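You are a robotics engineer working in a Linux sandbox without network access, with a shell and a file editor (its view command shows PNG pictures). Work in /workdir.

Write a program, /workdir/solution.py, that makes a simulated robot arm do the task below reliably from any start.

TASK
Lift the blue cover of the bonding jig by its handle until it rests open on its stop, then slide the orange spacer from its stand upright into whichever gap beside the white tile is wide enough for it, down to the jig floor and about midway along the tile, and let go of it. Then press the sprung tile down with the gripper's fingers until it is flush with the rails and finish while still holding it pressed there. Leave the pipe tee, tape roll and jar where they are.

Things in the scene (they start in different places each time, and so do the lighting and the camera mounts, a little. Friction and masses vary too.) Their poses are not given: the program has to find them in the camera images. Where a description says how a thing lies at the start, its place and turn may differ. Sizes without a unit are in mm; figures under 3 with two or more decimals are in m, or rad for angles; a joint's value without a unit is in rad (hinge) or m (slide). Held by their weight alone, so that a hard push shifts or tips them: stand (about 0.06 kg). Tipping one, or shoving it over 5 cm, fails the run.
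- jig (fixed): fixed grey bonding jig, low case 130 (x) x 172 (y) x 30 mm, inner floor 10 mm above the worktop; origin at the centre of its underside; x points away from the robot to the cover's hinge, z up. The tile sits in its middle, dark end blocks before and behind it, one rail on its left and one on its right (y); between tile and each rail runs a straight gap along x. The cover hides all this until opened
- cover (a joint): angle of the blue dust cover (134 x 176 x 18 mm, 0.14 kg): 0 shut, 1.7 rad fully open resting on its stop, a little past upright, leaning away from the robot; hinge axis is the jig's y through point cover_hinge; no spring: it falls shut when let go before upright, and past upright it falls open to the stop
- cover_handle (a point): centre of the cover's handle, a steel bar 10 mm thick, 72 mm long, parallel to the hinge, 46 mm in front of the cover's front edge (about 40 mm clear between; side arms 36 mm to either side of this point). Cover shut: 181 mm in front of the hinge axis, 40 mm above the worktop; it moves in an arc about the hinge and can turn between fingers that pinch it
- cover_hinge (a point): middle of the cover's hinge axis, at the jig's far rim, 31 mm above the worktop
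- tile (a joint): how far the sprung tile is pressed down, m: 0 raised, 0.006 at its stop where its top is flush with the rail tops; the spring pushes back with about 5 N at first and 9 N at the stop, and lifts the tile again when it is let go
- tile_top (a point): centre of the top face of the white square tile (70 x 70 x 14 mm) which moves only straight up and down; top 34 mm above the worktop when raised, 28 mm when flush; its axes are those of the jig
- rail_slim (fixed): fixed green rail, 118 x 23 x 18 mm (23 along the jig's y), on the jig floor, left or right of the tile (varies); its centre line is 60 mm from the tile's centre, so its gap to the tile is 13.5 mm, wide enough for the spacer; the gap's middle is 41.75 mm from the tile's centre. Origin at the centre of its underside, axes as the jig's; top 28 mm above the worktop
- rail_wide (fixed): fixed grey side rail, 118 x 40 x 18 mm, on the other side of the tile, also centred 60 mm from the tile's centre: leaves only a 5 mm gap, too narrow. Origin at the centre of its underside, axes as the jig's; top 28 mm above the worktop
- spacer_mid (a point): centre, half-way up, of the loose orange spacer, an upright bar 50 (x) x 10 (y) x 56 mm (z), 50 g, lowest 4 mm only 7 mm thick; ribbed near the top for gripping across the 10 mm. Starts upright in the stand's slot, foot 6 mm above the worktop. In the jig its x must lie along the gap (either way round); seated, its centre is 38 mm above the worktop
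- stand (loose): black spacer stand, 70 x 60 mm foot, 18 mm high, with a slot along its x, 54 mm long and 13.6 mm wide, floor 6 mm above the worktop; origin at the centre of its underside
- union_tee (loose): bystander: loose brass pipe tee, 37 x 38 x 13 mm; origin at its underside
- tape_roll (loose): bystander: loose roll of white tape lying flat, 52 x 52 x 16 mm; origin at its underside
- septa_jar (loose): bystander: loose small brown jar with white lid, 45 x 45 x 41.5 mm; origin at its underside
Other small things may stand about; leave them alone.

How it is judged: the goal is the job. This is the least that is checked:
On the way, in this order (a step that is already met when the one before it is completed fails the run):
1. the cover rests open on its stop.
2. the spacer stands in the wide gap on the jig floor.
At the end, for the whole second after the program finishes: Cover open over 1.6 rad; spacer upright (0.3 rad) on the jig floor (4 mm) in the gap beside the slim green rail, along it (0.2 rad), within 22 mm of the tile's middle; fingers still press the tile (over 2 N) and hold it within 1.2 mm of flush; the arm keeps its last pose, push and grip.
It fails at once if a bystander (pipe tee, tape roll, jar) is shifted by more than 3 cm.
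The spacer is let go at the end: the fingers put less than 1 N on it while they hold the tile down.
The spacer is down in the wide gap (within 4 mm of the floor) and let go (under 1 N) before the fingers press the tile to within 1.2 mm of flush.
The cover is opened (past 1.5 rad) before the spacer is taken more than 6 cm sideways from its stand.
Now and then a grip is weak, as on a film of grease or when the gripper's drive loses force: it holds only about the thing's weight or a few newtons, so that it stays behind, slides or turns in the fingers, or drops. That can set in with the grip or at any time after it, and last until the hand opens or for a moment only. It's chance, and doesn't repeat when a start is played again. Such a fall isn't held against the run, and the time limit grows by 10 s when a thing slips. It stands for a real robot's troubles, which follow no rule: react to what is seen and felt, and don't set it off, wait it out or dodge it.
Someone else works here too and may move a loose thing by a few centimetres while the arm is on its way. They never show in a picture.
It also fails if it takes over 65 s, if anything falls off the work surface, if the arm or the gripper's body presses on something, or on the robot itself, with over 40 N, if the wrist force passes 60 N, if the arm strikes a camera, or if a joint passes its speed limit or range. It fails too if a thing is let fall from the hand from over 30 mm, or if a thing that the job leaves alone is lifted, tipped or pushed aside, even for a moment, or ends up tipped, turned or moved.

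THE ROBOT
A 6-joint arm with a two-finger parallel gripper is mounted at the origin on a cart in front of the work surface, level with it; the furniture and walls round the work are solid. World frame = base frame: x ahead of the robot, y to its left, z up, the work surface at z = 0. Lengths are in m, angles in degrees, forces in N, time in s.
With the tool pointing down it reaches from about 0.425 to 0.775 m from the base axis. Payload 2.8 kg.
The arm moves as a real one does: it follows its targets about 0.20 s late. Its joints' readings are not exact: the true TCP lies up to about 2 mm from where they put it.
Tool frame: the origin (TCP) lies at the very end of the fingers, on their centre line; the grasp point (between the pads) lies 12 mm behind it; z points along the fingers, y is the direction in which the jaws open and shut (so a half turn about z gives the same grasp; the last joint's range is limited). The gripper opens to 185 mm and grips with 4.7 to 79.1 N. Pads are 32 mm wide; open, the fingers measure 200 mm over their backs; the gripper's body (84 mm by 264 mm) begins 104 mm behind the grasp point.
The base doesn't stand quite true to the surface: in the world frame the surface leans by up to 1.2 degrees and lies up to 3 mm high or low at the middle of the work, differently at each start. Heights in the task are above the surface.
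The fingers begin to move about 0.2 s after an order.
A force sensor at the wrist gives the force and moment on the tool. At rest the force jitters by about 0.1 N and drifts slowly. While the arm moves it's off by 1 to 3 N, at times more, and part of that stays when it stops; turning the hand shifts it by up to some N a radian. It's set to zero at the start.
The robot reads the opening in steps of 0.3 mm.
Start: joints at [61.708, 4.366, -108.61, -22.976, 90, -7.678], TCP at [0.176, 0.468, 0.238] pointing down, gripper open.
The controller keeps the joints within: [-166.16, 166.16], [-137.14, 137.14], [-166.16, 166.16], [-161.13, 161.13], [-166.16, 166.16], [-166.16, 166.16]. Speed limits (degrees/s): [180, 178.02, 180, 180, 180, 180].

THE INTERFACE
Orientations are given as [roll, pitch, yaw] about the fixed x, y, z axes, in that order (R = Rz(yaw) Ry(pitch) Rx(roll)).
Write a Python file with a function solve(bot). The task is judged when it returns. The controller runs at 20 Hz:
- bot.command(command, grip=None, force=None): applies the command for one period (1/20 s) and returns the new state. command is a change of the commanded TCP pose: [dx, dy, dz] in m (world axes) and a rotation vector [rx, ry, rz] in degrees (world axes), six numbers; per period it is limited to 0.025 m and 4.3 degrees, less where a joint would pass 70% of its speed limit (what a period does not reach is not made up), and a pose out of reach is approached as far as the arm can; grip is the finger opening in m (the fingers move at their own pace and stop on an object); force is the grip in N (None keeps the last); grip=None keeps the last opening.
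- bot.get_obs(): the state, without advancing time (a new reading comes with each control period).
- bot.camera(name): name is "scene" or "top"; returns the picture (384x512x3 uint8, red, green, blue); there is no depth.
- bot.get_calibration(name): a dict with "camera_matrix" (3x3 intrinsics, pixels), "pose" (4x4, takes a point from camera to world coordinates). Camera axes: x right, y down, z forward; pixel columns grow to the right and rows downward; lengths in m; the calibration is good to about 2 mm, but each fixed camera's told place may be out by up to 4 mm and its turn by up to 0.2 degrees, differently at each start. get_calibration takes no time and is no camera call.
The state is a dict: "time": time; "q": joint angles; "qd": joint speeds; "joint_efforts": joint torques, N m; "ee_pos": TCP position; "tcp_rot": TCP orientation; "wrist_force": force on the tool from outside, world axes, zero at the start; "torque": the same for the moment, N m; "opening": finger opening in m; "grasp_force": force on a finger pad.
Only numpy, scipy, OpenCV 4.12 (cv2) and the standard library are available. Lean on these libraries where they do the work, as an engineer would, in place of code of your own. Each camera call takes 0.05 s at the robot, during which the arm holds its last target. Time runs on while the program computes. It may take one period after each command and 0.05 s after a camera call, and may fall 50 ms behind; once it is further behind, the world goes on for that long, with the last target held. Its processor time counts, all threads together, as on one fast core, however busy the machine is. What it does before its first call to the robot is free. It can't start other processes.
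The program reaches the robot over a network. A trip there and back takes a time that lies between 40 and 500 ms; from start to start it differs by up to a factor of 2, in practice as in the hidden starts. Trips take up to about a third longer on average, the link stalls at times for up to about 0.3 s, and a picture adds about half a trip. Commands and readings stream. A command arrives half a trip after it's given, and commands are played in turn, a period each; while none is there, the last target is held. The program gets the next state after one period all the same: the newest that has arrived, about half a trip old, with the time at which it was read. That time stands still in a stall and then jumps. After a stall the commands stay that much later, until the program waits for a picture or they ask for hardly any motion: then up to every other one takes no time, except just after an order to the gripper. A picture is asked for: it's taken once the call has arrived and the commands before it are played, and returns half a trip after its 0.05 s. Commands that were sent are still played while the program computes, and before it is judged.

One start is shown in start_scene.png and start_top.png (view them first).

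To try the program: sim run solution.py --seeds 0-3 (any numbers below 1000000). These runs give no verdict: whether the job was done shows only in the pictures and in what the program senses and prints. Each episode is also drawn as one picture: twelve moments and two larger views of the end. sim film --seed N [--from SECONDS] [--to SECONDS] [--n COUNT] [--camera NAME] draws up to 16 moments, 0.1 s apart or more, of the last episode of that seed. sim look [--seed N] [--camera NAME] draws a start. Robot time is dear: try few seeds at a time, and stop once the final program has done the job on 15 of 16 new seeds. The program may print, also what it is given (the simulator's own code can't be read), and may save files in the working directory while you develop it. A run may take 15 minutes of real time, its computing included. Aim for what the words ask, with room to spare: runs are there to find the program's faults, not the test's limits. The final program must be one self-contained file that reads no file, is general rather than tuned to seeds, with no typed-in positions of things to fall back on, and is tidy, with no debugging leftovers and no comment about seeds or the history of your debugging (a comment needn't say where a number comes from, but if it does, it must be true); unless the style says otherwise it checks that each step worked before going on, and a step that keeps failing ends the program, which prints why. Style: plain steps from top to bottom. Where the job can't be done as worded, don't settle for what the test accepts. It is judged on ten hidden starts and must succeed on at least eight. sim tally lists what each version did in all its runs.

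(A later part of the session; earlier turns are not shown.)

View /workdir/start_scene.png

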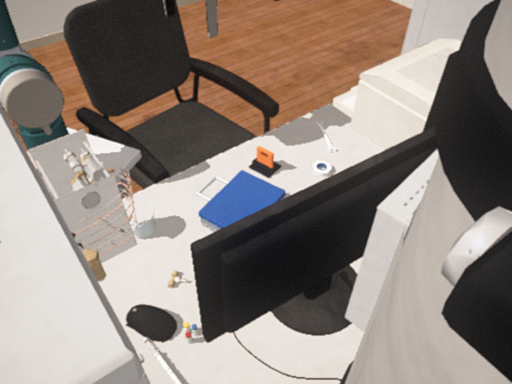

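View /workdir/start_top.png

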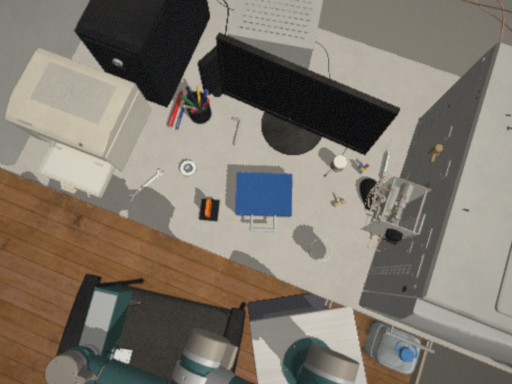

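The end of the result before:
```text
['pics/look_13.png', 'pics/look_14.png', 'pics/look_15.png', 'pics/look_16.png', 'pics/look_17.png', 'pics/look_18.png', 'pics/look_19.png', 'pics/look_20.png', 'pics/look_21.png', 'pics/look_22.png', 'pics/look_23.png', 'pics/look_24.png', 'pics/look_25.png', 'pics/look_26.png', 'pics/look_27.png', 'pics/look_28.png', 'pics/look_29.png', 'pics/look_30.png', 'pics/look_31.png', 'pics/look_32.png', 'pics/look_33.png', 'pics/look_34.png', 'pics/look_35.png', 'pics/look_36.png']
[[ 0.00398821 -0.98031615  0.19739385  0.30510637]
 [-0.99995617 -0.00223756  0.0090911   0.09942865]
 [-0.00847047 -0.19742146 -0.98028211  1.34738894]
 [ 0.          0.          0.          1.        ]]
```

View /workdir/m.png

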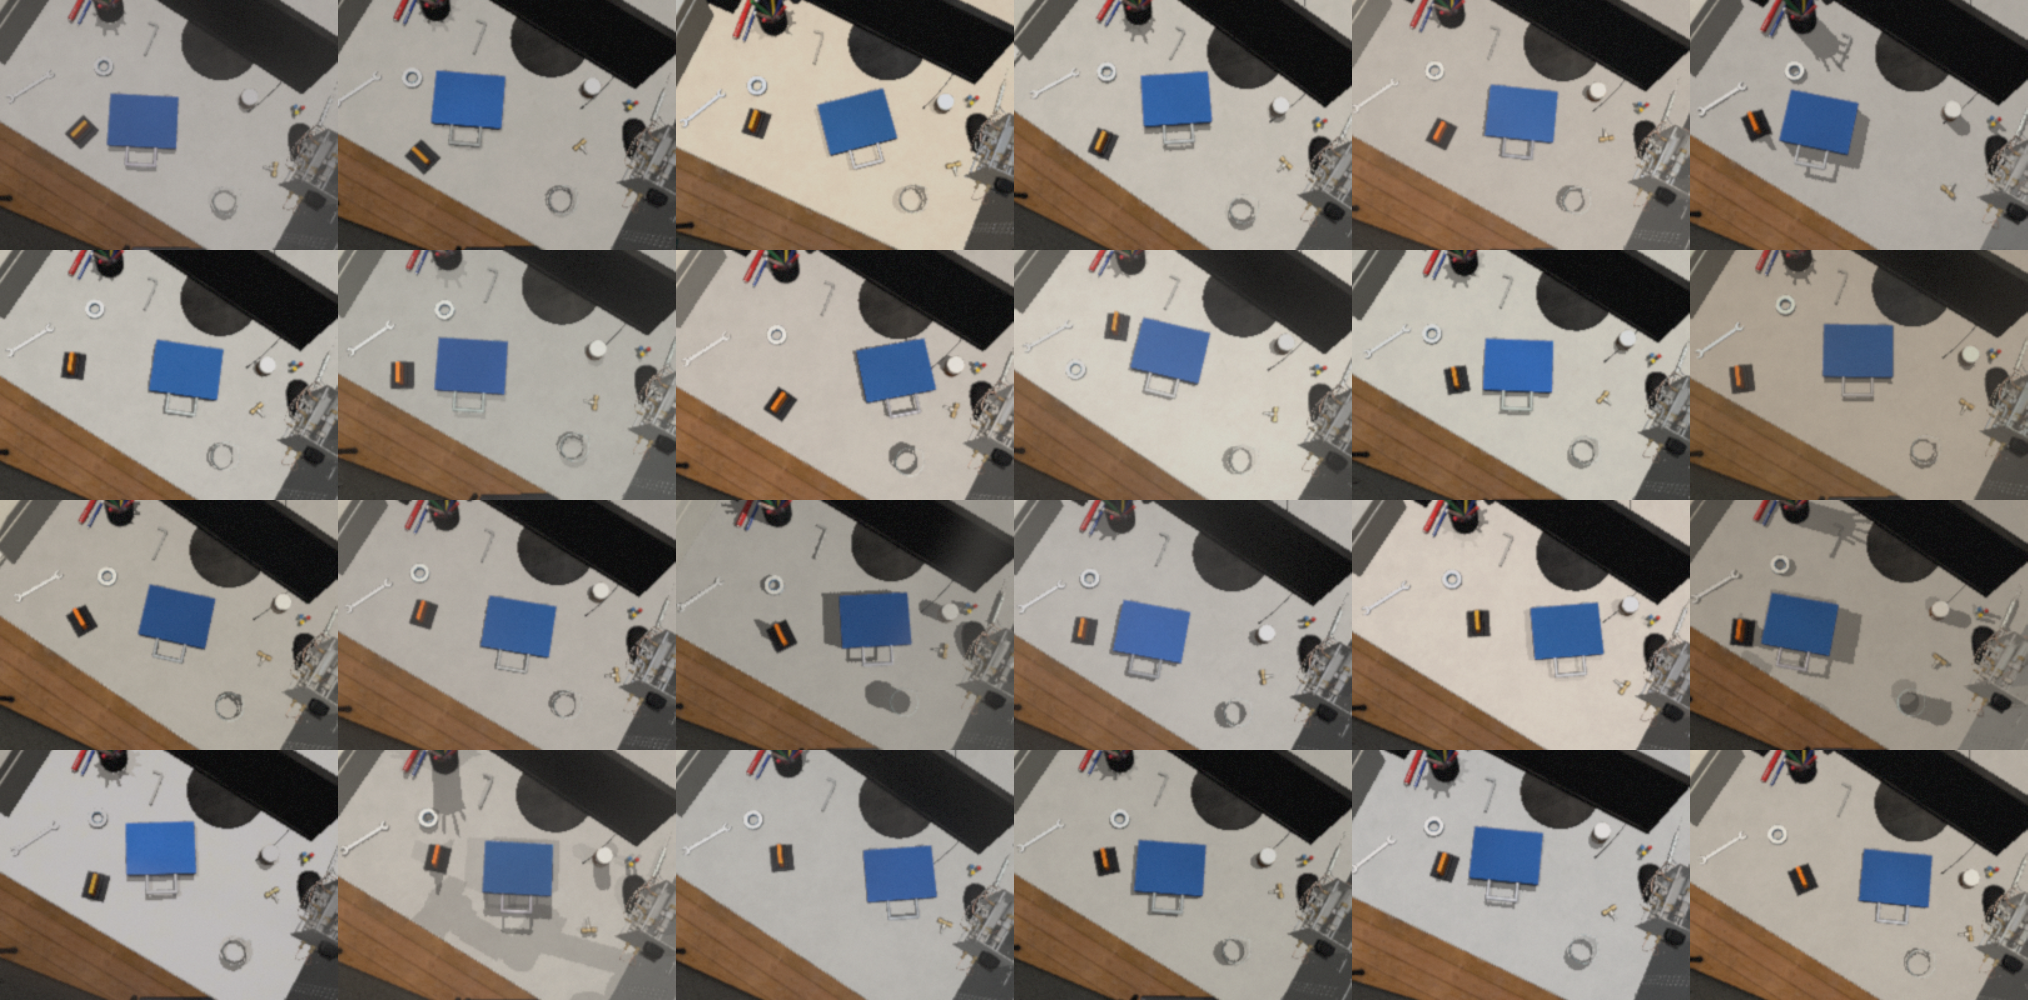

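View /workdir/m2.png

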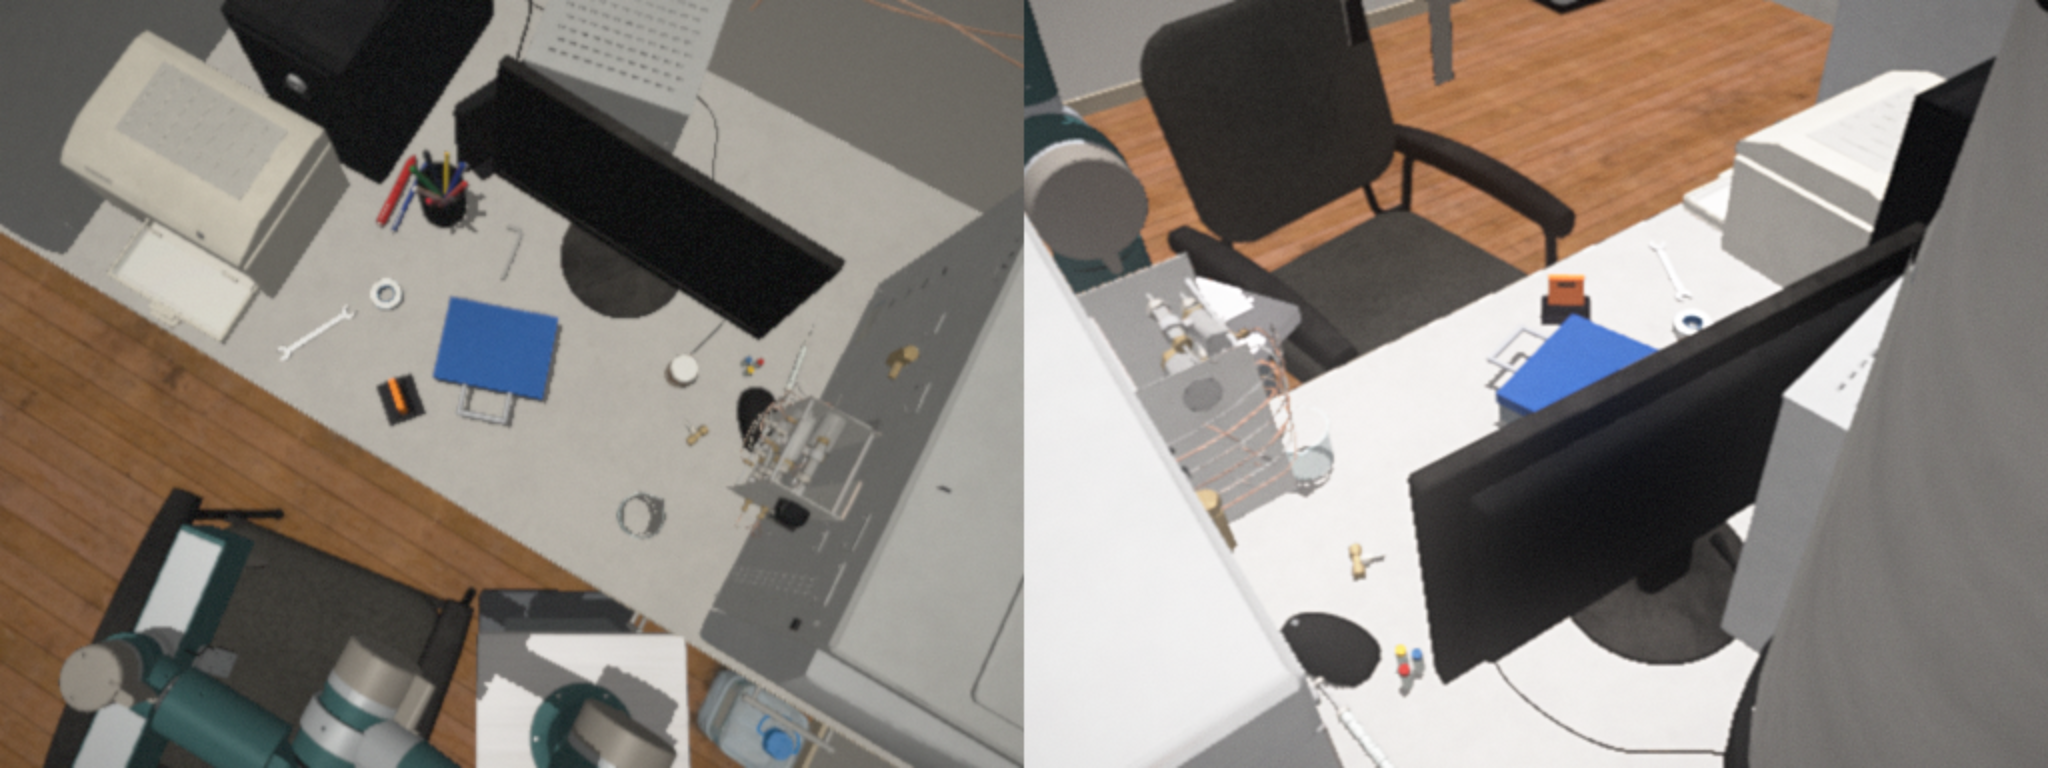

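```bash
cd /workdir; cat > tri.py <<'E'
import pickle,numpy as np
np.set_printoptions(precision=3,suppress=True)
D=pickle.load(open('d/start1.pkl','rb'))
def ray(n,u,v):
    c=D[n][0];T=c['pose'];d=T[:3,:3]@np.linalg.solve(c['camera_matrix'],[u,v,1]);return T[:3,3],d/np.linalg.norm(d)
def tri(a,b):
    o1,d1=ray('top',a[0]/2,a[1]/2);o2,d2=ray('scene',(b[0]-1024)/2,b[1]/2)
    t=np.linalg.lstsq(np.c_[d1,-d2],o2-o1,rcond=None)[0];return o1+t[0]*d1,o2+t[1]*d2
def at(a,z):
    o,d=ray('top',a[0]/2,a[1]/2);return o+d*(z-o[2])/d[2]
print('mon top R',tri((838,270),(1410,476)))
print('mon bot R',tri((760,337),(1442,682)))
print('spacer',tri((396,394),(1566,277)))
print('glass',tri((640,516),(1310,465)),tri((645,520),(1305,420)))
print('valve',tri((745,470),(1298,312)))
for z in (.37,.4): print(at((503,66),z))
print('pens',at((440,170),.14),'printer',at((245,262),.2),at((320,130),.2))
print('cover',[at(p,.048) for p in [(451,298),(558,318),(545,398),(435,378)]])
E
python tri.py
```

```text
mon top R (array([ 0.622, -0.296,  0.35 ]), array([ 0.62 , -0.297,  0.35 ]))
mon bot R (array([ 0.609, -0.287,  0.04 ]), array([ 0.61 , -0.287,  0.04 ]))
spacer (array([0.511, 0.285, 0.073]), array([0.511, 0.286, 0.073]))
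glass (array([ 0.329, -0.093,  0.011]), array([ 0.333, -0.09 ,  0.01 ])) (array([ 0.322, -0.09 ,  0.08 ]), array([ 0.334, -0.08 ,  0.079]))
valve (array([ 0.379, -0.178,  0.318]), array([ 0.423, -0.144,  0.312]))
[0.887 0.118 0.37 ]
[0.869 0.118 0.4  ]
pens [0.849 0.219 0.14 ] printer [0.681 0.489 0.2  ] [0.885 0.391 0.2  ]
cover [array([0.671, 0.206, 0.048]), array([0.638, 0.034, 0.048]), array([0.509, 0.056, 0.048]), array([0.54 , 0.228, 0.048])]
```

```bash
cd /workdir; cat > vis.py <<'E'
import cv2, numpy as np
from scipy.optimize import least_squares
from scipy.special import expit
from scipy.spatial.transform import Rotation as Rot

def turn(yaw): return Rot.from_euler('z', yaw).as_matrix()
def project(cam, pts):
    q = (np.asarray(pts) - cam['pose'][:3, 3]) @ cam['pose'][:3, :3] @ cam['camera_matrix'].T
    return q[..., :2] / q[..., 2:]
def unproject(cam, px, z):
    px = np.asarray(px, float)
    d = np.concatenate([px, np.ones(px.shape[:-1] + (1,))], -1) @ np.linalg.inv(cam['camera_matrix']).T @ cam['pose'][:3, :3].T
    o = cam['pose'][:3, 3]
    return o + d * (z - o[2]) / d[..., 2:]
def blobs(img, cam, lo, hi, z):
    mask = cv2.inRange(cv2.cvtColor(img, cv2.COLOR_RGB2HSV), lo, hi)
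    n, lab, st, cen = cv2.connectedComponentsWithStats(mask)
    out=[]
    for i in np.argsort(-st[1:, 4])[:12] + 1:
        if st[i,4]<12: break
        out.append(unproject(cam, np.argwhere(lab == i)[:, ::-1], z))
    return out
def fit_box(score, cam, size, top, guess):
    half = np.array(size) / 2
    def faces(p):
        R, c = turn(p[2]), np.array([p[0], p[1], top - half[2]])
        for k in range(3):
            n = R[:, k] * np.sign(R[:, k] @ (cam['pose'][:3, 3] - c))
            u, v = R[:, k - 1] * half[k - 1], R[:, k - 2] * half[k - 2]
            yield project(cam, c + n * half[k] + np.array([u + v, u - v, -u - v, v - u]))
    c = np.vstack(list(faces(guess)))
    lo = np.maximum(c.min(0).astype(int) - 4, 0); hi = np.minimum(c.max(0).astype(int) + 6, score.shape[::-1])
    px = np.mgrid[lo[0]:hi[0], lo[1]:hi[1]].reshape(2, -1).T
    seen = score[px[:, 1], px[:, 0]]
    def residual(p, full=False):
        cols = [np.ones(len(px))]
        for q in faces(p):
            cover = 1.0
            for k in (0, 1):
                e = q[k + 1] - q[k]; n = np.array([-e[1], e[0]]) / np.linalg.norm(e)
                a, b = sorted((q[k] @ n, q[k + 2] @ n))
                t = px @ n
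                cover = cover * (expit((t - a) / 0.36) - expit((t - b) / 0.36))
            cols.append(cover)
        A = np.array(cols).T
        from scipy.optimize import nnls
        g = np.r_[0,0,0,0.]
        g = nnls(np.c_[A,-A[:,0]], seen)[0]; g=np.r_[g[0]-g[4],g[1:4]]
        return (g, A@g) if full else A @ g - seen
    r = least_squares(residual, guess, x_scale=[1e-3, 1e-3, 1e-2], diff_step=None, max_nfev=15, xtol=1e-4, ftol=1e-3)
    return r.x, np.sqrt(np.mean(r.fun**2))/np.std(seen), residual(r.x,True)[0]
def on_desk(p): return 0.35<p[0]<0.8 and -0.2<p[1]<0.45
def find_cover(img, cam):
    for pts in blobs(img, cam, (100, 100, 50), (125, 255, 255), 0.048):
        if not on_desk(pts.mean(0)): continue
        c, s, a = cv2.minAreaRect(pts[:, :2].astype('f4') * 1000)
        yaw = np.radians((a + (90 if s[0] > s[1] else 0) + 90) % 180 - 90)
        f = img.astype(float)
        return fit_box(f[..., 2] - f[..., 0], cam, (0.134, 0.176, 0.018), 0.048, [c[0] / 1000, c[1] / 1000, yaw]), s
def find_spacer(img, cam):
    for pts in blobs(img, cam, (5, 170, 110), (24, 255, 255), 0.058):
        if not on_desk(pts.mean(0)): continue
        c = pts.mean(0); v=np.linalg.svd(pts[:,:2]-c[:2],full_matrices=False)[2][0]
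        f = img.astype(float)
        return fit_box(f[..., 0] - f[..., 2], cam, (0.05, 0.01, 0.044), 0.062, [c[0], c[1], np.arctan(v[1]/v[0])]), len(pts), c
if __name__=='__main__':
    import pickle,time
    np.set_printoptions(precision=4,suppress=True)
    for k in (0,1):
        D=pickle.load(open(f'd/start{k}.pkl','rb')); c,I=D['top']
        for i in I:
            t=time.time(); print(find_cover(i,c),time.time()-t); t=time.time();print(find_spacer(i,c),time.time()-t)
    for n in [1,3,5,7,9,11]+list(range(13,37)):
        i=cv2.imread(f'pics/look_{n}.png')[...,::-1].copy()
        print(n,find_cover(i,c)[0],find_spacer(i,c))
E
python vis.py
```

```text
((array([0.5893, 0.109 , 0.2285]), np.float64(0.11014503997910269), array([-22.7187,  29.437 ,   0.    , 114.3447])), (133.27639770507812, 173.7150421142578)) 0.0545344352722168
((array([ 0.5582,  0.2961, -0.741 ]), np.float64(0.22878201753144967), array([ 15.7433,  39.6261,  65.5727, 179.4782])), 73, array([0.5579, 0.2962, 0.058 ])) 0.013083696365356445
((array([0.5893, 0.109 , 0.2283]), np.float64(0.10969534764433825), array([-22.7435,  29.4523,   0.    , 114.3777])), (132.49908447265625, 173.7150421142578)) 0.03772115707397461
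((array([ 0.5583,  0.2961, -0.7435]), np.float64(0.2250163735387798), array([ 15.607 ,   0.    ,  66.8997, 179.4264])), 74, array([0.5581, 0.2962, 0.058 ])) 0.015564203262329102
((array([ 0.5911,  0.1351, -0.191 ]), np.float64(0.08437174153967017), array([-13.244 ,  20.7324,   0.    , 114.2529])), (174.57958984375, 133.9429473876953)) 0.04731321334838867
((array([0.5138, 0.2891, 0.3548]), np.float64(0.1330277506780499), array([  6.6849,  92.9307, 131.9207, 182.5444])), 68, array([0.5123, 0.2874, 0.058 ])) 0.01511073112487793
((array([ 0.5911,  0.1351, -0.1911]), np.float64(0.08416691363378019), array([-13.2874,  21.1707,   0.    , 114.3607])), (174.13514709472656, 134.07720947265625)) 0.035198211669921875
((array([0.5138, 0.2891, 0.3548]), np.float64(0.1316671179161392), array([  6.6433,  90.1081, 132.3343, 182.529 ])), 67, array([0.5123, 0.2873, 0.058 ])) 0.0170133113861084
1 (array([ 0.5911,  0.1351, -0.1911]), np.float64(0.08487215637139721), array([-13.2797,  20.8174,   0.    , 114.3347])) ((array([0.5138, 0.2891, 0.3549]), np.float64(0.12830530066744664), array([  6.3085,  92.6329, 132.3768, 182.517 ])), 68, array([0.5124, 0.2875, 0.058 ]))
3 (array([0.6222, 0.1299, 0.2512]), np.float64(0.09124153003244102), array([-22.185 ,  96.3356,   0.    , 114.6312])) ((array([ 0.5853,  0.3178, -0.7149]), np.float64(0.22698924585869568), array([ 15.2674, 135.45  ,  64.4993, 182.6934])), 73, array([0.5849, 0.318 , 0.058 ]))
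5 (array([ 0.5733, -0.0168, -0.1235]), np.float64(0.17565285362837865), array([-17.1838,   0.    ,   0.    , 100.9345])) ((array([0.5548, 0.3651, 0.4353]), np.float64(0.16319811443807702), array([  8.5281,  53.9285,  79.3688, 176.8682])), 56, array([0.5541, 0.3638, 0.058 ]))
7 (array([0.555 , 0.1046, 0.0833]), np.float64(0.16396023723548184), array([-12.7188,   0.    ,   0.    , 118.6827])) ((array([ 0.6352,  0.2763, -0.2024]), np.float64(0.12988295704093317), array([  5.3988,  70.4881,  81.5807, 185.9725])), 64, array([0.6335, 0.276 , 0.058 ]))
9 (array([ 0.5274,  0.1398, -0.0859]), np.float64(0.1084781423967474), array([-16.5102,  16.9807,   0.    , 137.6623])) ((array([0.5166, 0.3363, 0.2431]), np.float64(0.16901860781284408), array([  6.529 ,  59.0117,  60.2651, 153.7822])), 56, array([0.5166, 0.3357, 0.058 ]))
11 (array([ 0.5636,  0.0477, -0.0303]), np.float64(0.23362697172223187), array([-27.0138,   0.    ,   0.    , 138.4394])) ((array([0.5256, 0.2688, 0.0158]), np.float64(0.19924100329245725), array([  9.3237,  46.3873,  56.645 , 145.5896])), 60, array([0.5242, 0.2677, 0.058 ]))
13 (array([ 0.5494,  0.1462, -0.0455]), np.float64(0.19885098944658985), array([-9.8576,  0.    ,  0.    , 83.2042])) None
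14 (array([ 0.6059,  0.1784, -0.0759]), np.float64(0.083141718116319), array([-11.4883,  80.529 ,   0.    , 115.4623])) ((array([0.4616, 0.2945, 0.8088]), np.float64(0.16957042549275408), array([  5.6486,  58.9184, 270.0072, 144.9223])), 56, array([0.461 , 0.2931, 0.058 ]))
15 (array([0.5482, 0.0506, 0.2571]), np.float64(0.1640713471808625), array([-33.0421,   0.    ,   0.    , 126.549 ])) ((array([ 0.5507,  0.3096, -0.2828]), np.float64(0.2991244944016202), array([ 17.4869,  60.0266,  58.0176, 145.7016])), 62, array([0.5498, 0.3095, 0.058 ]))
16 (array([0.6067, 0.0983, 0.0731]), np.float64(0.21256038473250063), array([-17.1115,   0.    ,   0.    , 123.5579])) ((array([ 0.4975,  0.2853, -0.363 ]), np.float64(0.1972530858700118), array([  8.429 ,  60.0544,  60.2427, 140.3196])), 46, array([0.4971, 0.2844, 0.058 ]))
17 (array([ 0.5688,  0.0795, -0.1008]), np.float64(0.19562279668819807), array([-19.8466,   0.    ,   0.    , 111.8954])) ((array([ 0.5223,  0.2842, -0.4412]), np.float64(0.1566719425326871), array([ 12.4845,  26.1002,  59.2669, 155.1064])), 48, array([0.5224, 0.2847, 0.058 ]))
18 (array([ 0.5469,  0.1812, -0.195 ]), np.float64(0.0991833771933094), array([-11.4132,   0.    ,   0.    , 103.1531])) ((array([0.5463, 0.3457, 0.414 ]), np.float64(0.1505294007324674), array([  5.7391,  69.7286,  78.1401, 172.1114])), 62, array([0.5451, 0.3448, 0.058 ]))
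19 (array([ 0.5528,  0.037 , -0.141 ]), np.float64(0.21576696957028482), array([-13.315 ,   0.    ,   0.    , 117.2359])) ((array([ 0.5698,  0.3271, -0.0946]), np.float64(0.14111615006444514), array([  4.7216,  56.0024,  68.5497, 164.4014])), 59, array([0.5681, 0.3268, 0.058 ]))
20 (array([ 0.5634,  0.1706, -0.0555]), np.float64(0.1027020094356634), array([-9.8421, 38.2081,  0.    , 91.1383])) ((array([0.5445, 0.353 , 0.0433]), np.float64(0.12944051654258376), array([  6.9445,  76.4027,  55.5032, 167.6521])), 44, array([0.5441, 0.3542, 0.058 ]))
21 (array([ 0.5522, -0.0466,  0.1937]), np.float64(0.09170573799728096), array([-17.1465,  49.4968,   0.    , 114.1721])) ((array([ 0.4714,  0.2459, -0.586 ]), np.float64(0.21191748532387214), array([ 11.0978, 251.6873,  95.7715, 180.5667])), 91, array([0.4701, 0.2446, 0.058 ]))
22 (array([ 0.6029,  0.1127, -0.2283]), np.float64(0.09479634003409303), array([-15.2559,  21.9079,   0.    , 100.1496])) None
23 (array([ 0.564 ,  0.0872, -0.0344]), np.float64(0.2117297409627259), array([-17.1557,   0.    ,   0.    , 133.4977])) ((array([0.5326, 0.2455, 0.2072]), np.float64(0.1771133521577394), array([  4.8772,  39.1312,  81.2754, 157.6879])), 56, array([0.5314, 0.2444, 0.058 ]))
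24 (array([ 0.6028,  0.083 , -0.0079]), np.float64(0.11942848196193945), array([-23.536 ,  64.2152,   0.    ,  86.9105])) ((array([0.5348, 0.3825, 0.158 ]), np.float64(0.2270944520867493), array([ 17.5306,  34.1871,  22.2509, 126.2922])), 39, array([0.5345, 0.3834, 0.058 ]))
25 (array([ 0.5614,  0.0607, -0.2139]), np.float64(0.21840419063304517), array([-18.0824,   0.    ,   0.    ,  95.9155])) ((array([0.5564, 0.3056, 0.528 ]), np.float64(0.18815946855329993), array([  9.1404,  64.9994, 145.2782, 178.915 ])), 61, array([0.5557, 0.3046, 0.058 ]))
26 (array([ 0.5359,  0.0513, -0.1596]), np.float64(0.20996045726765725), array([-15.3509,   0.    ,   0.    , 101.343 ])) ((array([ 0.5747,  0.2966, -0.271 ]), np.float64(0.14770194491845565), array([  8.7197,  21.7002,  32.1059, 137.512 ])), 32, array([0.5752, 0.2971, 0.058 ]))
27 (array([0.5524, 0.0056, 0.061 ]), np.float64(0.18511432156129984), array([-11.4428,   7.7825,   0.    ,  83.6772])) ((array([0.5152, 0.242 , 0.4613]), np.float64(0.170621641683495), array([  5.8721, 150.9396, 186.5474, 165.7541])), 67, array([0.5124, 0.24  , 0.058 ]))
28 (array([ 0.523 ,  0.1588, -0.1771]), np.float64(0.18252287590010238), array([-10.3627,   0.    ,   0.    , 101.1489])) None
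29 (array([ 0.5247, -0.0338,  0.0869]), np.float64(0.2258281335309041), array([-24.3278,   0.    ,   0.    , 121.1735])) ((array([0.5492, 0.1899, 0.0774]), np.float64(0.19814884180897593), array([  8.7729,  48.9504,  84.0781, 147.1914])), 55, array([0.5487, 0.1895, 0.058 ]))
30 (array([ 0.5411,  0.2289, -0.171 ]), np.float64(0.1460531409629864), array([-18.9212,   0.    ,   0.    ,  93.2026])) ((array([ 0.5258,  0.3796, -0.0703]), np.float64(0.211286580065684), array([  9.777 ,  72.1919,  48.4226, 150.0851])), 58, array([0.525 , 0.3797, 0.058 ]))
31 (array([0.6091, 0.1023, 0.0322]), np.float64(0.1490270445514053), array([ -6.7749,  25.22  ,   0.    , 121.8089])) ((array([ 0.515 ,  0.2691, -0.2262]), np.float64(0.11049661784534819), array([  1.9152,  58.1143,  45.8453, 130.6707])), 37, array([0.51  , 0.2697, 0.058 ]))
32 (array([ 0.5566,  0.0529, -0.0489]), np.float64(0.20178644611354077), array([-14.1102,   0.    ,   0.    ,  86.6034])) ((array([ 0.5889,  0.2592, -0.1934]), np.float64(0.1370382968599748), array([  8.1467,  42.6227,  32.5764, 152.2499])), 35, array([0.5889, 0.2596, 0.058 ]))
33 (array([ 0.5431, -0.0568,  0.0792]), np.float64(0.186769318817535), array([-8.2123,  0.    ,  0.    , 99.2224])) ((array([0.5902, 0.2442, 0.1166]), np.float64(0.12375191763850447), array([  2.9933,  57.6042,  56.8731, 151.9819])), 37, array([0.5898, 0.2444, 0.058 ]))
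34 (array([ 0.5571,  0.1129, -0.0701]), np.float64(0.214980913987093), array([-15.0345,   0.    ,   0.    , 104.9873])) ((array([0.5804, 0.2782, 0.2232]), np.float64(0.16340395830598523), array([  5.1882,  42.1474,  80.808 , 161.7191])), 56, array([0.5799, 0.2776, 0.058 ]))
35 (array([ 0.5898,  0.1183, -0.094 ]), np.float64(0.12733069938361496), array([ -5.2   ,   2.5776,   0.    , 108.8737])) ((array([ 0.5687,  0.2785, -0.2855]), np.float64(0.11349065461311447), array([  2.4086,  75.9857,  74.589 , 172.6907])), 63, array([0.5677, 0.2782, 0.058 ]))
36 (array([ 0.5319, -0.0115, -0.0936]), np.float64(0.17947275772670374), array([-21.2104,   0.    ,   0.    , 113.0536])) ((array([0.5343, 0.2242, 0.411 ]), np.float64(0.18594216640312453), array([  9.5244,  76.916 , 290.7087, 185.2694])), 63, array([0.533 , 0.2229, 0.058 ]))
```

```bash
cd /workdir; cat > t.py <<'E'
from vis import *
import pickle
D=pickle.load(open('d/start1.pkl','rb')); c,I=D['top']
rows=[]
for n in (23,22,13,29,28):
    i=cv2.imread(f'pics/look_{n}.png')[...,::-1].copy()
    (p,r,g),s=find_cover(i,c)
    print(n,s)
    pts=project(c,np.array([[.067,.088,0],[.067,-.088,0],[-.067,-.088,0],[-.067,.088,0]])@turn(p[2]).T+[p[0],p[1],.048])
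    u,v=pts.mean(0).astype(int)
    cr=cv2.resize(i[v-45:v+45,u-100:u+45],None,fx=6,fy=6,interpolation=cv2.INTER_NEAREST)
    cv2.polylines(cr,[((pts-[u-100,v-45]+.5)*6).astype(int)],True,(255,0,0))
    rows.append(cr)
    f=i.astype(int); sc=f[...,0]-f[...,2]; sc[270:]=0; sc[:140]=0;sc[:,:160]=0; sc[:,330:]=0
    k=np.unravel_index(sc.argmax(),sc.shape); print(i[k],cv2.cvtColor(i,cv2.COLOR_RGB2HSV)[k],i[300,150],i[250,80])
cv2.imwrite('m.png',np.vstack([np.hstack(rows[:2]),np.hstack(rows[2:4])])[...,::-1])
E
python t.py
```

View /workdir/m.png

```text
23 (171.45594787597656, 131.9571990966797)
[210 133  43] [ 16 203 210] [55 55 51] [122  88  63]
22 (172.85714721679688, 132.76727294921875)
[206 143  74] [ 16 163 206] [56 54 50] [132 142 140]
13 (169.306640625, 130.4923858642578)
[180 131  62] [ 18 167 180] [43 42 42] [31 26 28]
29 (129.3800048828125, 170.13211059570312)
[213 158  55] [ 20 189 213] [60 58 54] [130  93  68]
28 (171.33255004882812, 130.548828125)
[212 133  69] [ 13 172 212] [58 56 52] [52 46 42]
```

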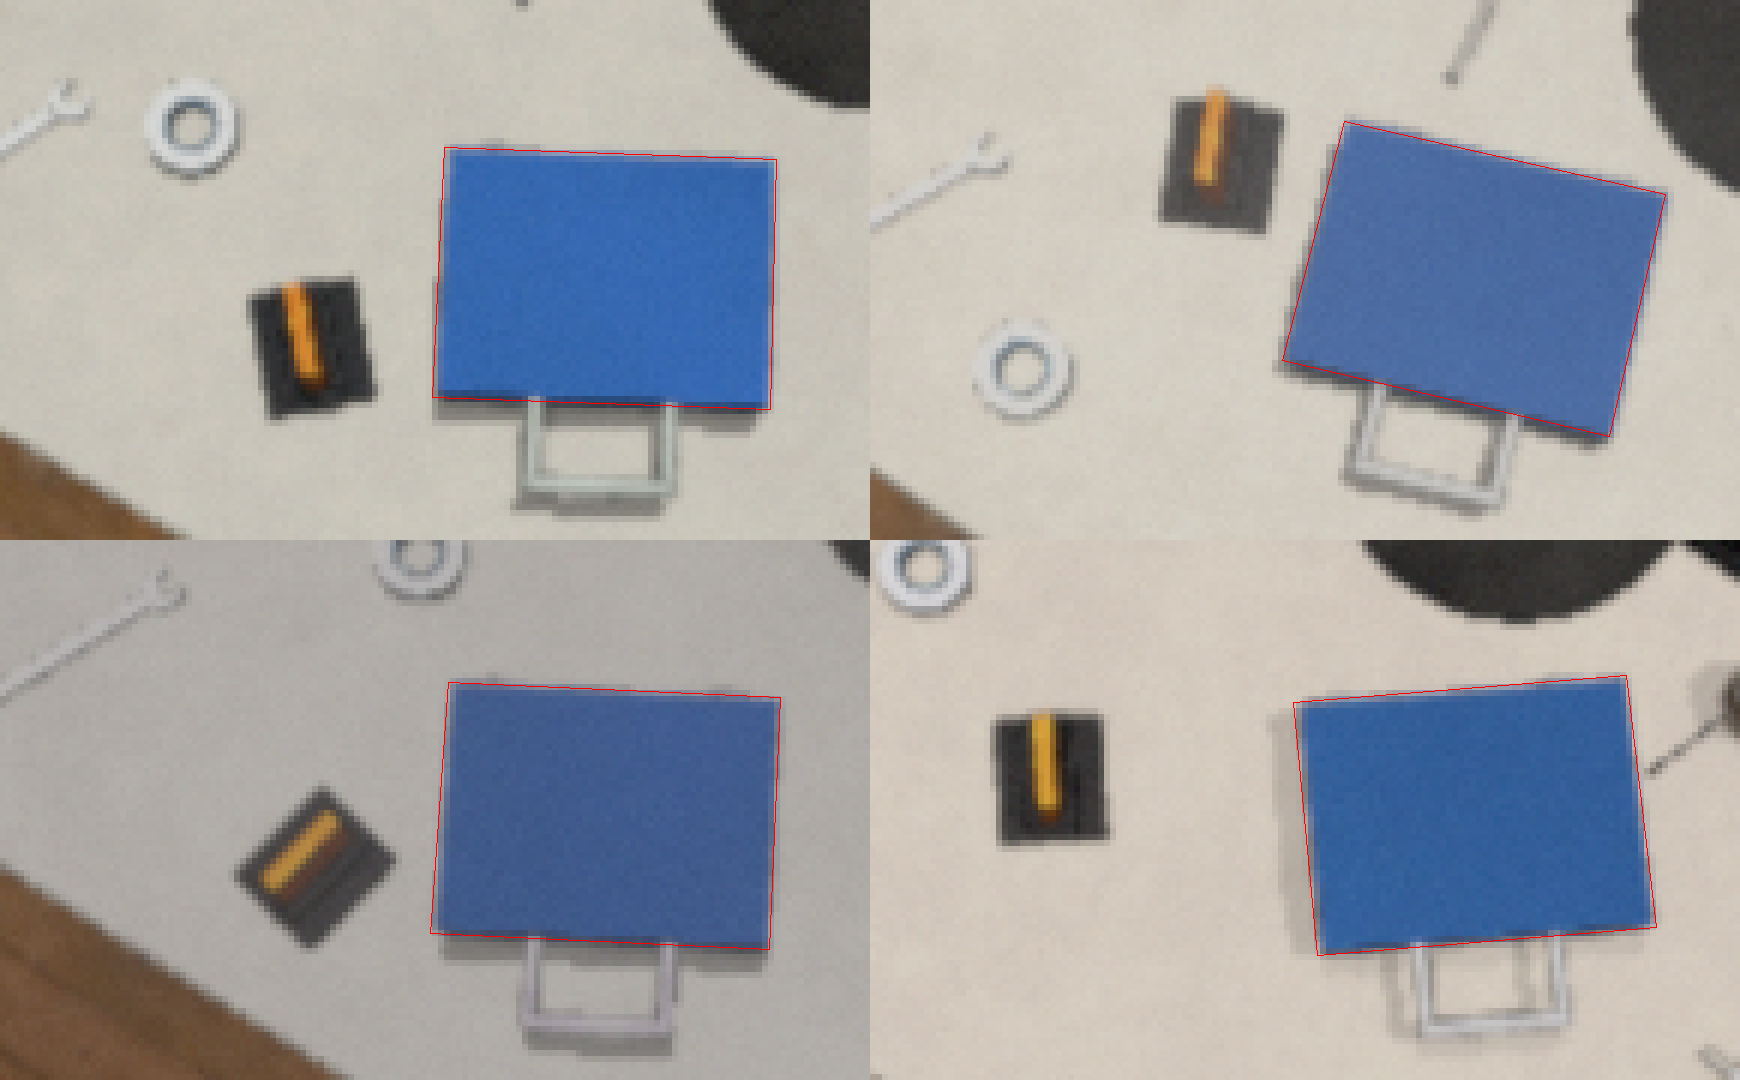

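```bash
cd /workdir; cat > ex.py <<'E'
import pickle
def orange(img):
    f=img.astype(np.float32); return f[...,0]-f[...,2]
def find_spacer(img, cam):
    s=orange(img)
    hat=cv2.GaussianBlur(cv2.morphologyEx(s,cv2.MORPH_TOPHAT,np.ones((21,21))),(0,0),1.5)
    W=unproject(cam,np.mgrid[:384,:512][::-1].transpose(1,2,0),.062)
    ok=(W[...,0]>.35)&(W[...,0]<.75)&(W[...,1]>-.1)&(W[...,1]<.45)
    hat=hat*ok
    n,lab=cv2.connectedComponents((hat>0.6*hat.max()).astype('u1'))
    pts=W[lab==lab.flat[hat.argmax()]]
    c = pts.mean(0); v=np.linalg.svd(pts[:,:2]-c[:2],full_matrices=False)[2][0]
    return fit_box(s, cam, (0.05, 0.01, 0.044), 0.062, [c[0], c[1], np.arctan(v[1]/v[0])])
LOG=[]
class Arm:
    def __init__(s,bot):
        s.bot=bot; s.o=bot.get_obs(); s.p=np.array(s.o['ee_pos']); s.r=Rot.from_euler('xyz',s.o['tcp_rot'],degrees=True); s.tag=''
    def step(s,p=None,r=None,grip=None,force=None):
        p=s.p if p is None else np.array(p); r=s.r if r is None else r
        s.o=s.bot.command(np.r_[p-s.p,(r*s.r.inv()).as_rotvec(degrees=True)],grip,force); s.p,s.r=p,r
        LOG.append(dict(s.o,cmd=p,tag=s.tag))
    def wait(s,t,**k):
        for i in range(round(t*20)): s.step(**k)
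    def move(s,p,r=None,v=.3,**k):
        r=s.r if r is None else r; p0,r0=s.p,s.r; w=(r*r0.inv()).as_rotvec()
        d=np.linalg.norm(p-p0)
        T=max(d/v*1.57,np.linalg.norm(w)/1.3*1.57,np.sqrt(d*5/1.2),.15); n=int(np.ceil(T*20))
        for i in range(1,n+1):
            u=(1-np.cos(np.pi*i/n))/2; s.step(p0+u*(p-p0),Rot.from_rotvec(w*u)*r0,**k)
    def touch(s,d,dist,v,f=4):
        f0=np.array(s.o['wrist_force'])
        for i in range(int(dist/v*20)):
            s.step(s.p+d*v/20)
            if (f0-s.o['wrist_force'])@d>f: return np.array(s.o['ee_pos'])
def hand(yaw,tilt=0,spin=0):
    return Rot.from_euler('z',yaw)*Rot.from_euler('y',-tilt,degrees=True)*Rot.from_euler('z',spin,degrees=True)*Rot.from_euler('x',np.pi)
def solve(bot):
    np.set_printoptions(precision=4,suppress=True)
    cams={n:bot.get_calibration(n) for n in('top','scene')}; pics={}
    def snap(k): pics[k]={n:bot.camera(n) for n in cams}; return pics[k]['top']
    a=Arm(bot); im=snap('start'); cam=cams['top']
    (p,r,g),_=find_cover(im,cam); print(p,r,g, find_spacer(im,cam))
    J=turn(p[2]); c=np.array([p[0],p[1],0]); yaw=p[2]; X,Y,Z=J.T
    try:
        a.tag='go'; a.move(c+J@[-.113,0,.09],hand(yaw,0,90),grip=.036,force=8)
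        a.move(c+J@[-.113,0,.024],v=.15); a.wait(.4)
        a.tag='xprobe'; a.wait(1.0,grip=0)
        a.wait(.6,grip=.03)
        p0=a.p
        a.tag='y+'; t1=a.touch(Y,.026,.008); a.move(p0,v=.1);a.wait(.4)
        a.tag='y-'; t2=a.touch(-Y,.026,.008); a.move(p0,v=.1);a.wait(.2)
        print('y',(t1-c)@J,(t2-c)@J)
        c=c+Y*(((t1+t2)/2-c)@Y)
        a.tag='xp2'; a.move(c+J@[-.113-.006,0,.024]); a.wait(.3); f0=a.o['wrist_force']; a.wait(1,grip=0)
        df=(a.o['wrist_force']-f0)@X; off=np.sign(df)*(a.o['opening']-.01)/2
        print('x',df,a.o['opening'],(a.o['ee_pos']-c)@J)
        c=c+X*((a.o['ee_pos']-c)@X+off+.113)
        a.tag='centre'; a.move(c+J@[-.113,0,.024]); a.wait(.6,force=15)
        print('c',c-[p[0],p[1],0])
        a.tag='arc'; n=80
        for i in range(1,n+1):
            u=(1-np.cos(np.pi*i/n))/2; ph=1.64*u
            h=c+J@(np.array([.068,0,.031])+Rot.from_euler('y',ph).apply([-.181,0,.009]))
            r=hand(yaw,40*u,90); a.step(h+r.apply([0,0,.016]),r)
        a.wait(.4); snap('top')
        a.tag='rel'; a.wait(.8,grip=.05)
        a.tag='back'; a.move(a.p-a.r.apply([0,0,.06]))
        a.move(np.array([.38,.36,.22]),hand(.5)); a.wait(.3)
        im=snap('look'); s,r,g=find_spacer(im,cam); print(s,r,g)
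        sp=np.array([s[0],s[1],0])+c-[p[0],p[1],0]
        a.tag='hover'; a.move(sp+[0,0,.1],hand(s[2],15)); a.wait(.3); snap('hover')
        a.move(sp+[0,0,.04],v=.12);a.wait(.3); a.tag='grip'; a.wait(1,grip=0,force=15); snap('grip')
        a.tag='lift'; a.move(sp+[0,0,.10],v=.12); a.wait(.4)
        m=cv2.cvtColor(im,cv2.COLOR_RGB2HSV); gr=[]
        for sd in (1,-1):
            u,v=np.round(project(cam,np.array([p[0],p[1],0])+J@[0,.06*sd,.028])).astype(int); print(im[v,u]); gr.append(float(im[v,u,1])-im[v,u,0])
        side=1 if gr[0]>gr[1] else -1
        a.tag='carry'; a.move(c+J@[0,side*.04175,.10],hand(yaw,15)); a.wait(.3); snap('over')
        a.tag='ins'; a.move(c+J@[0,side*.04175,.078],v=.1); a.wait(.3)
        t=a.touch(-Z,.045,.015); print('floor',t); 
        a.move(t,v=.1); a.wait(.4); a.tag='open'; a.wait(.7,grip=.03); snap('in')
        a.move(a.p+[0,0,.05]); a.move(c+J@[0,0,.09],grip=0); snap('tile'); a.move(c+J@[0,0,.045],v=.1);a.wait(.3)
        a.tag='press'; t=a.touch(-Z,.03,.008,14); a.wait(1); snap('press')
    finally:
        pickle.dump((cams,pics,LOG,c,yaw),open(f'd/ex_{p[0]:.3f}.pkl','wb'))
E
(sed '/^if __name__/,$d' vis.py; cat ex.py) > e1.py; sim run e1.py --seeds 0; ls d
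```

```text
seed 0: ran (42.08 s)
  peaks (forces smoothed over 0.04 s; joint_speed as a share of its limit): {'wrist_N': 56.14, 'joint_speed': 0.44}
  printed:
    [ 0.5911  0.1351 -0.191 ] 0.08437174153967017 [-13.244   20.7324   0.     114.2529] (array([0.5138, 0.2891, 0.3549]), np.float64(0.133028281656725), array([  6.6854,  92.865 , 131.9319, 182.5471]))
    y [-0.1127  0.0152  0.0246] [-0.1129 -0.018   0.0249]
    x 16.401823500532785 0.015912 [-0.1167  0.0004  0.0264]
    c [-0.0009 -0.0012  0.    ]
    [0.5139 0.2892 0.3547] 0.22543820662068295 [ -0.8917 102.0063 143.0162 189.9064]
    [ 57 150  80]
    [116 120 120]
    floor [0.5987 0.1753 0.0435]
seed 0 drawn, picture: /workdir/pics/film_3_0.png
1 run
ex_0.591.pkl
start0.pkl
start1.pkl
```

View /workdir/pics/film_3_0.png

```bash
cd /workdir; cat > pl.py <<'E'
import pickle,sys,numpy as np,cv2
from vis import *
np.set_printoptions(precision=1,suppress=True,linewidth=200)
cams,pics,LOG,c,yaw=pickle.load(open(sys.argv[1],'rb'))
J=turn(yaw)
for i,o in enumerate(LOG):
    if o['tag'] in sys.argv[2:] and (i%2==0 or o['tag'] in('y+',)): print(o['tag'],'%.2f'%o['time'],(o['cmd']-c)@J*1e3,(o['ee_pos']-c)@J*1e3,o['wrist_force']@J,'%.1f %.1f'%(o['opening']*1e3,o['grasp_force']),o['torque']@J*100)
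K=list(pics)
cv2.imwrite('m.png',np.vstack([np.hstack([cv2.resize(pics[k][n][60:300,130:370],None,fx=2,fy=2) for k in K[j:j+4]+[K[0]]*(4-len(K[j:j+4]))]) for j in (1,5) for n in ('top','scene')])[...,::-1]); print(K)
E
python pl.py d/ex_0.591.pkl xprobe y+ xp2 centre arc rel grip lift ins open press
```

View /workdir/m.png

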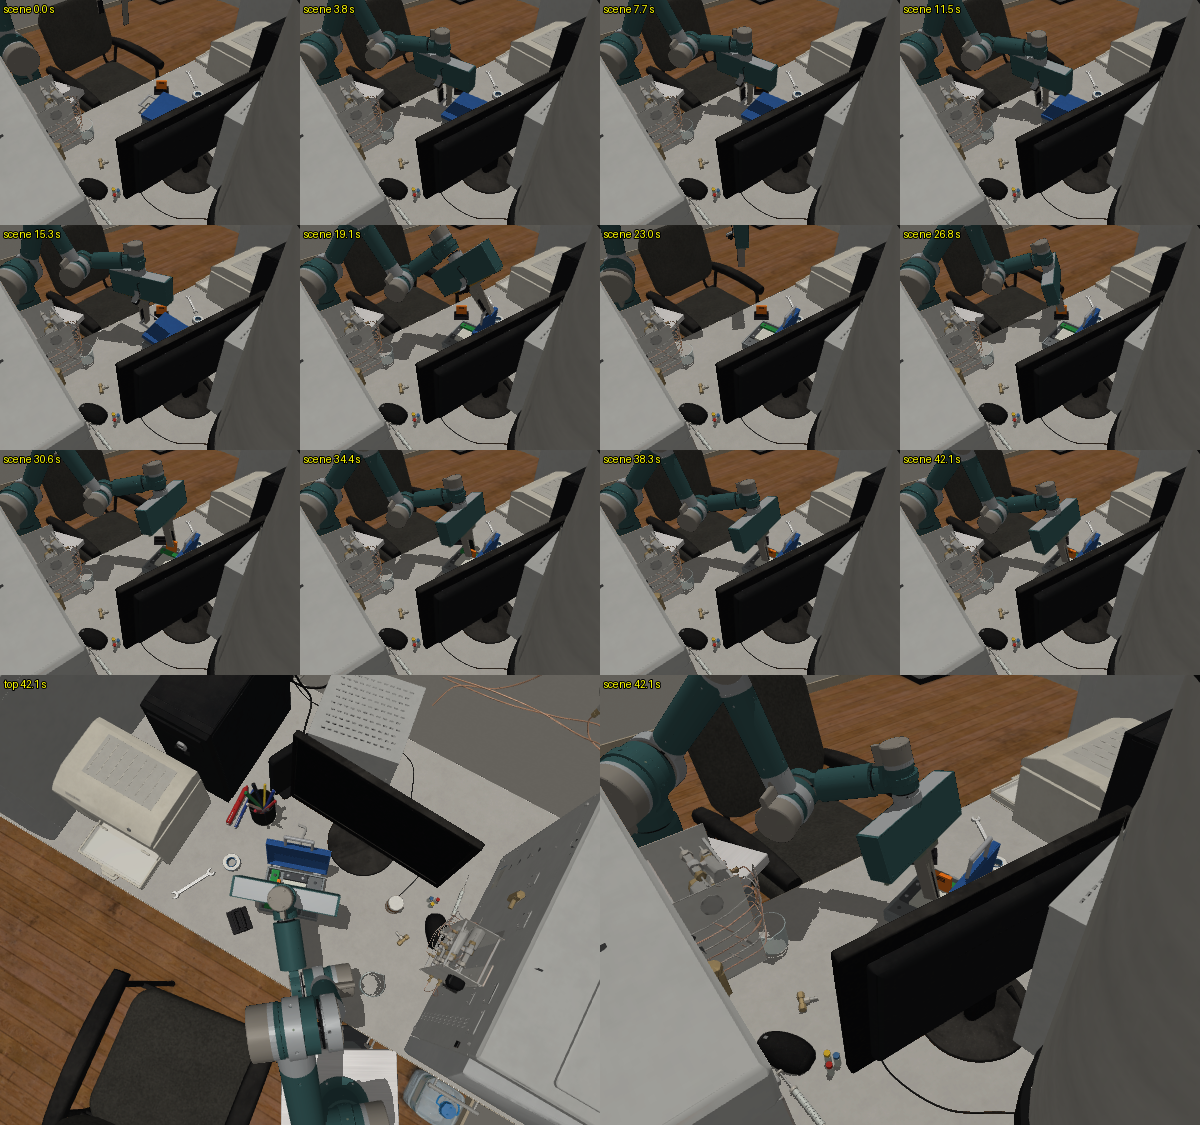

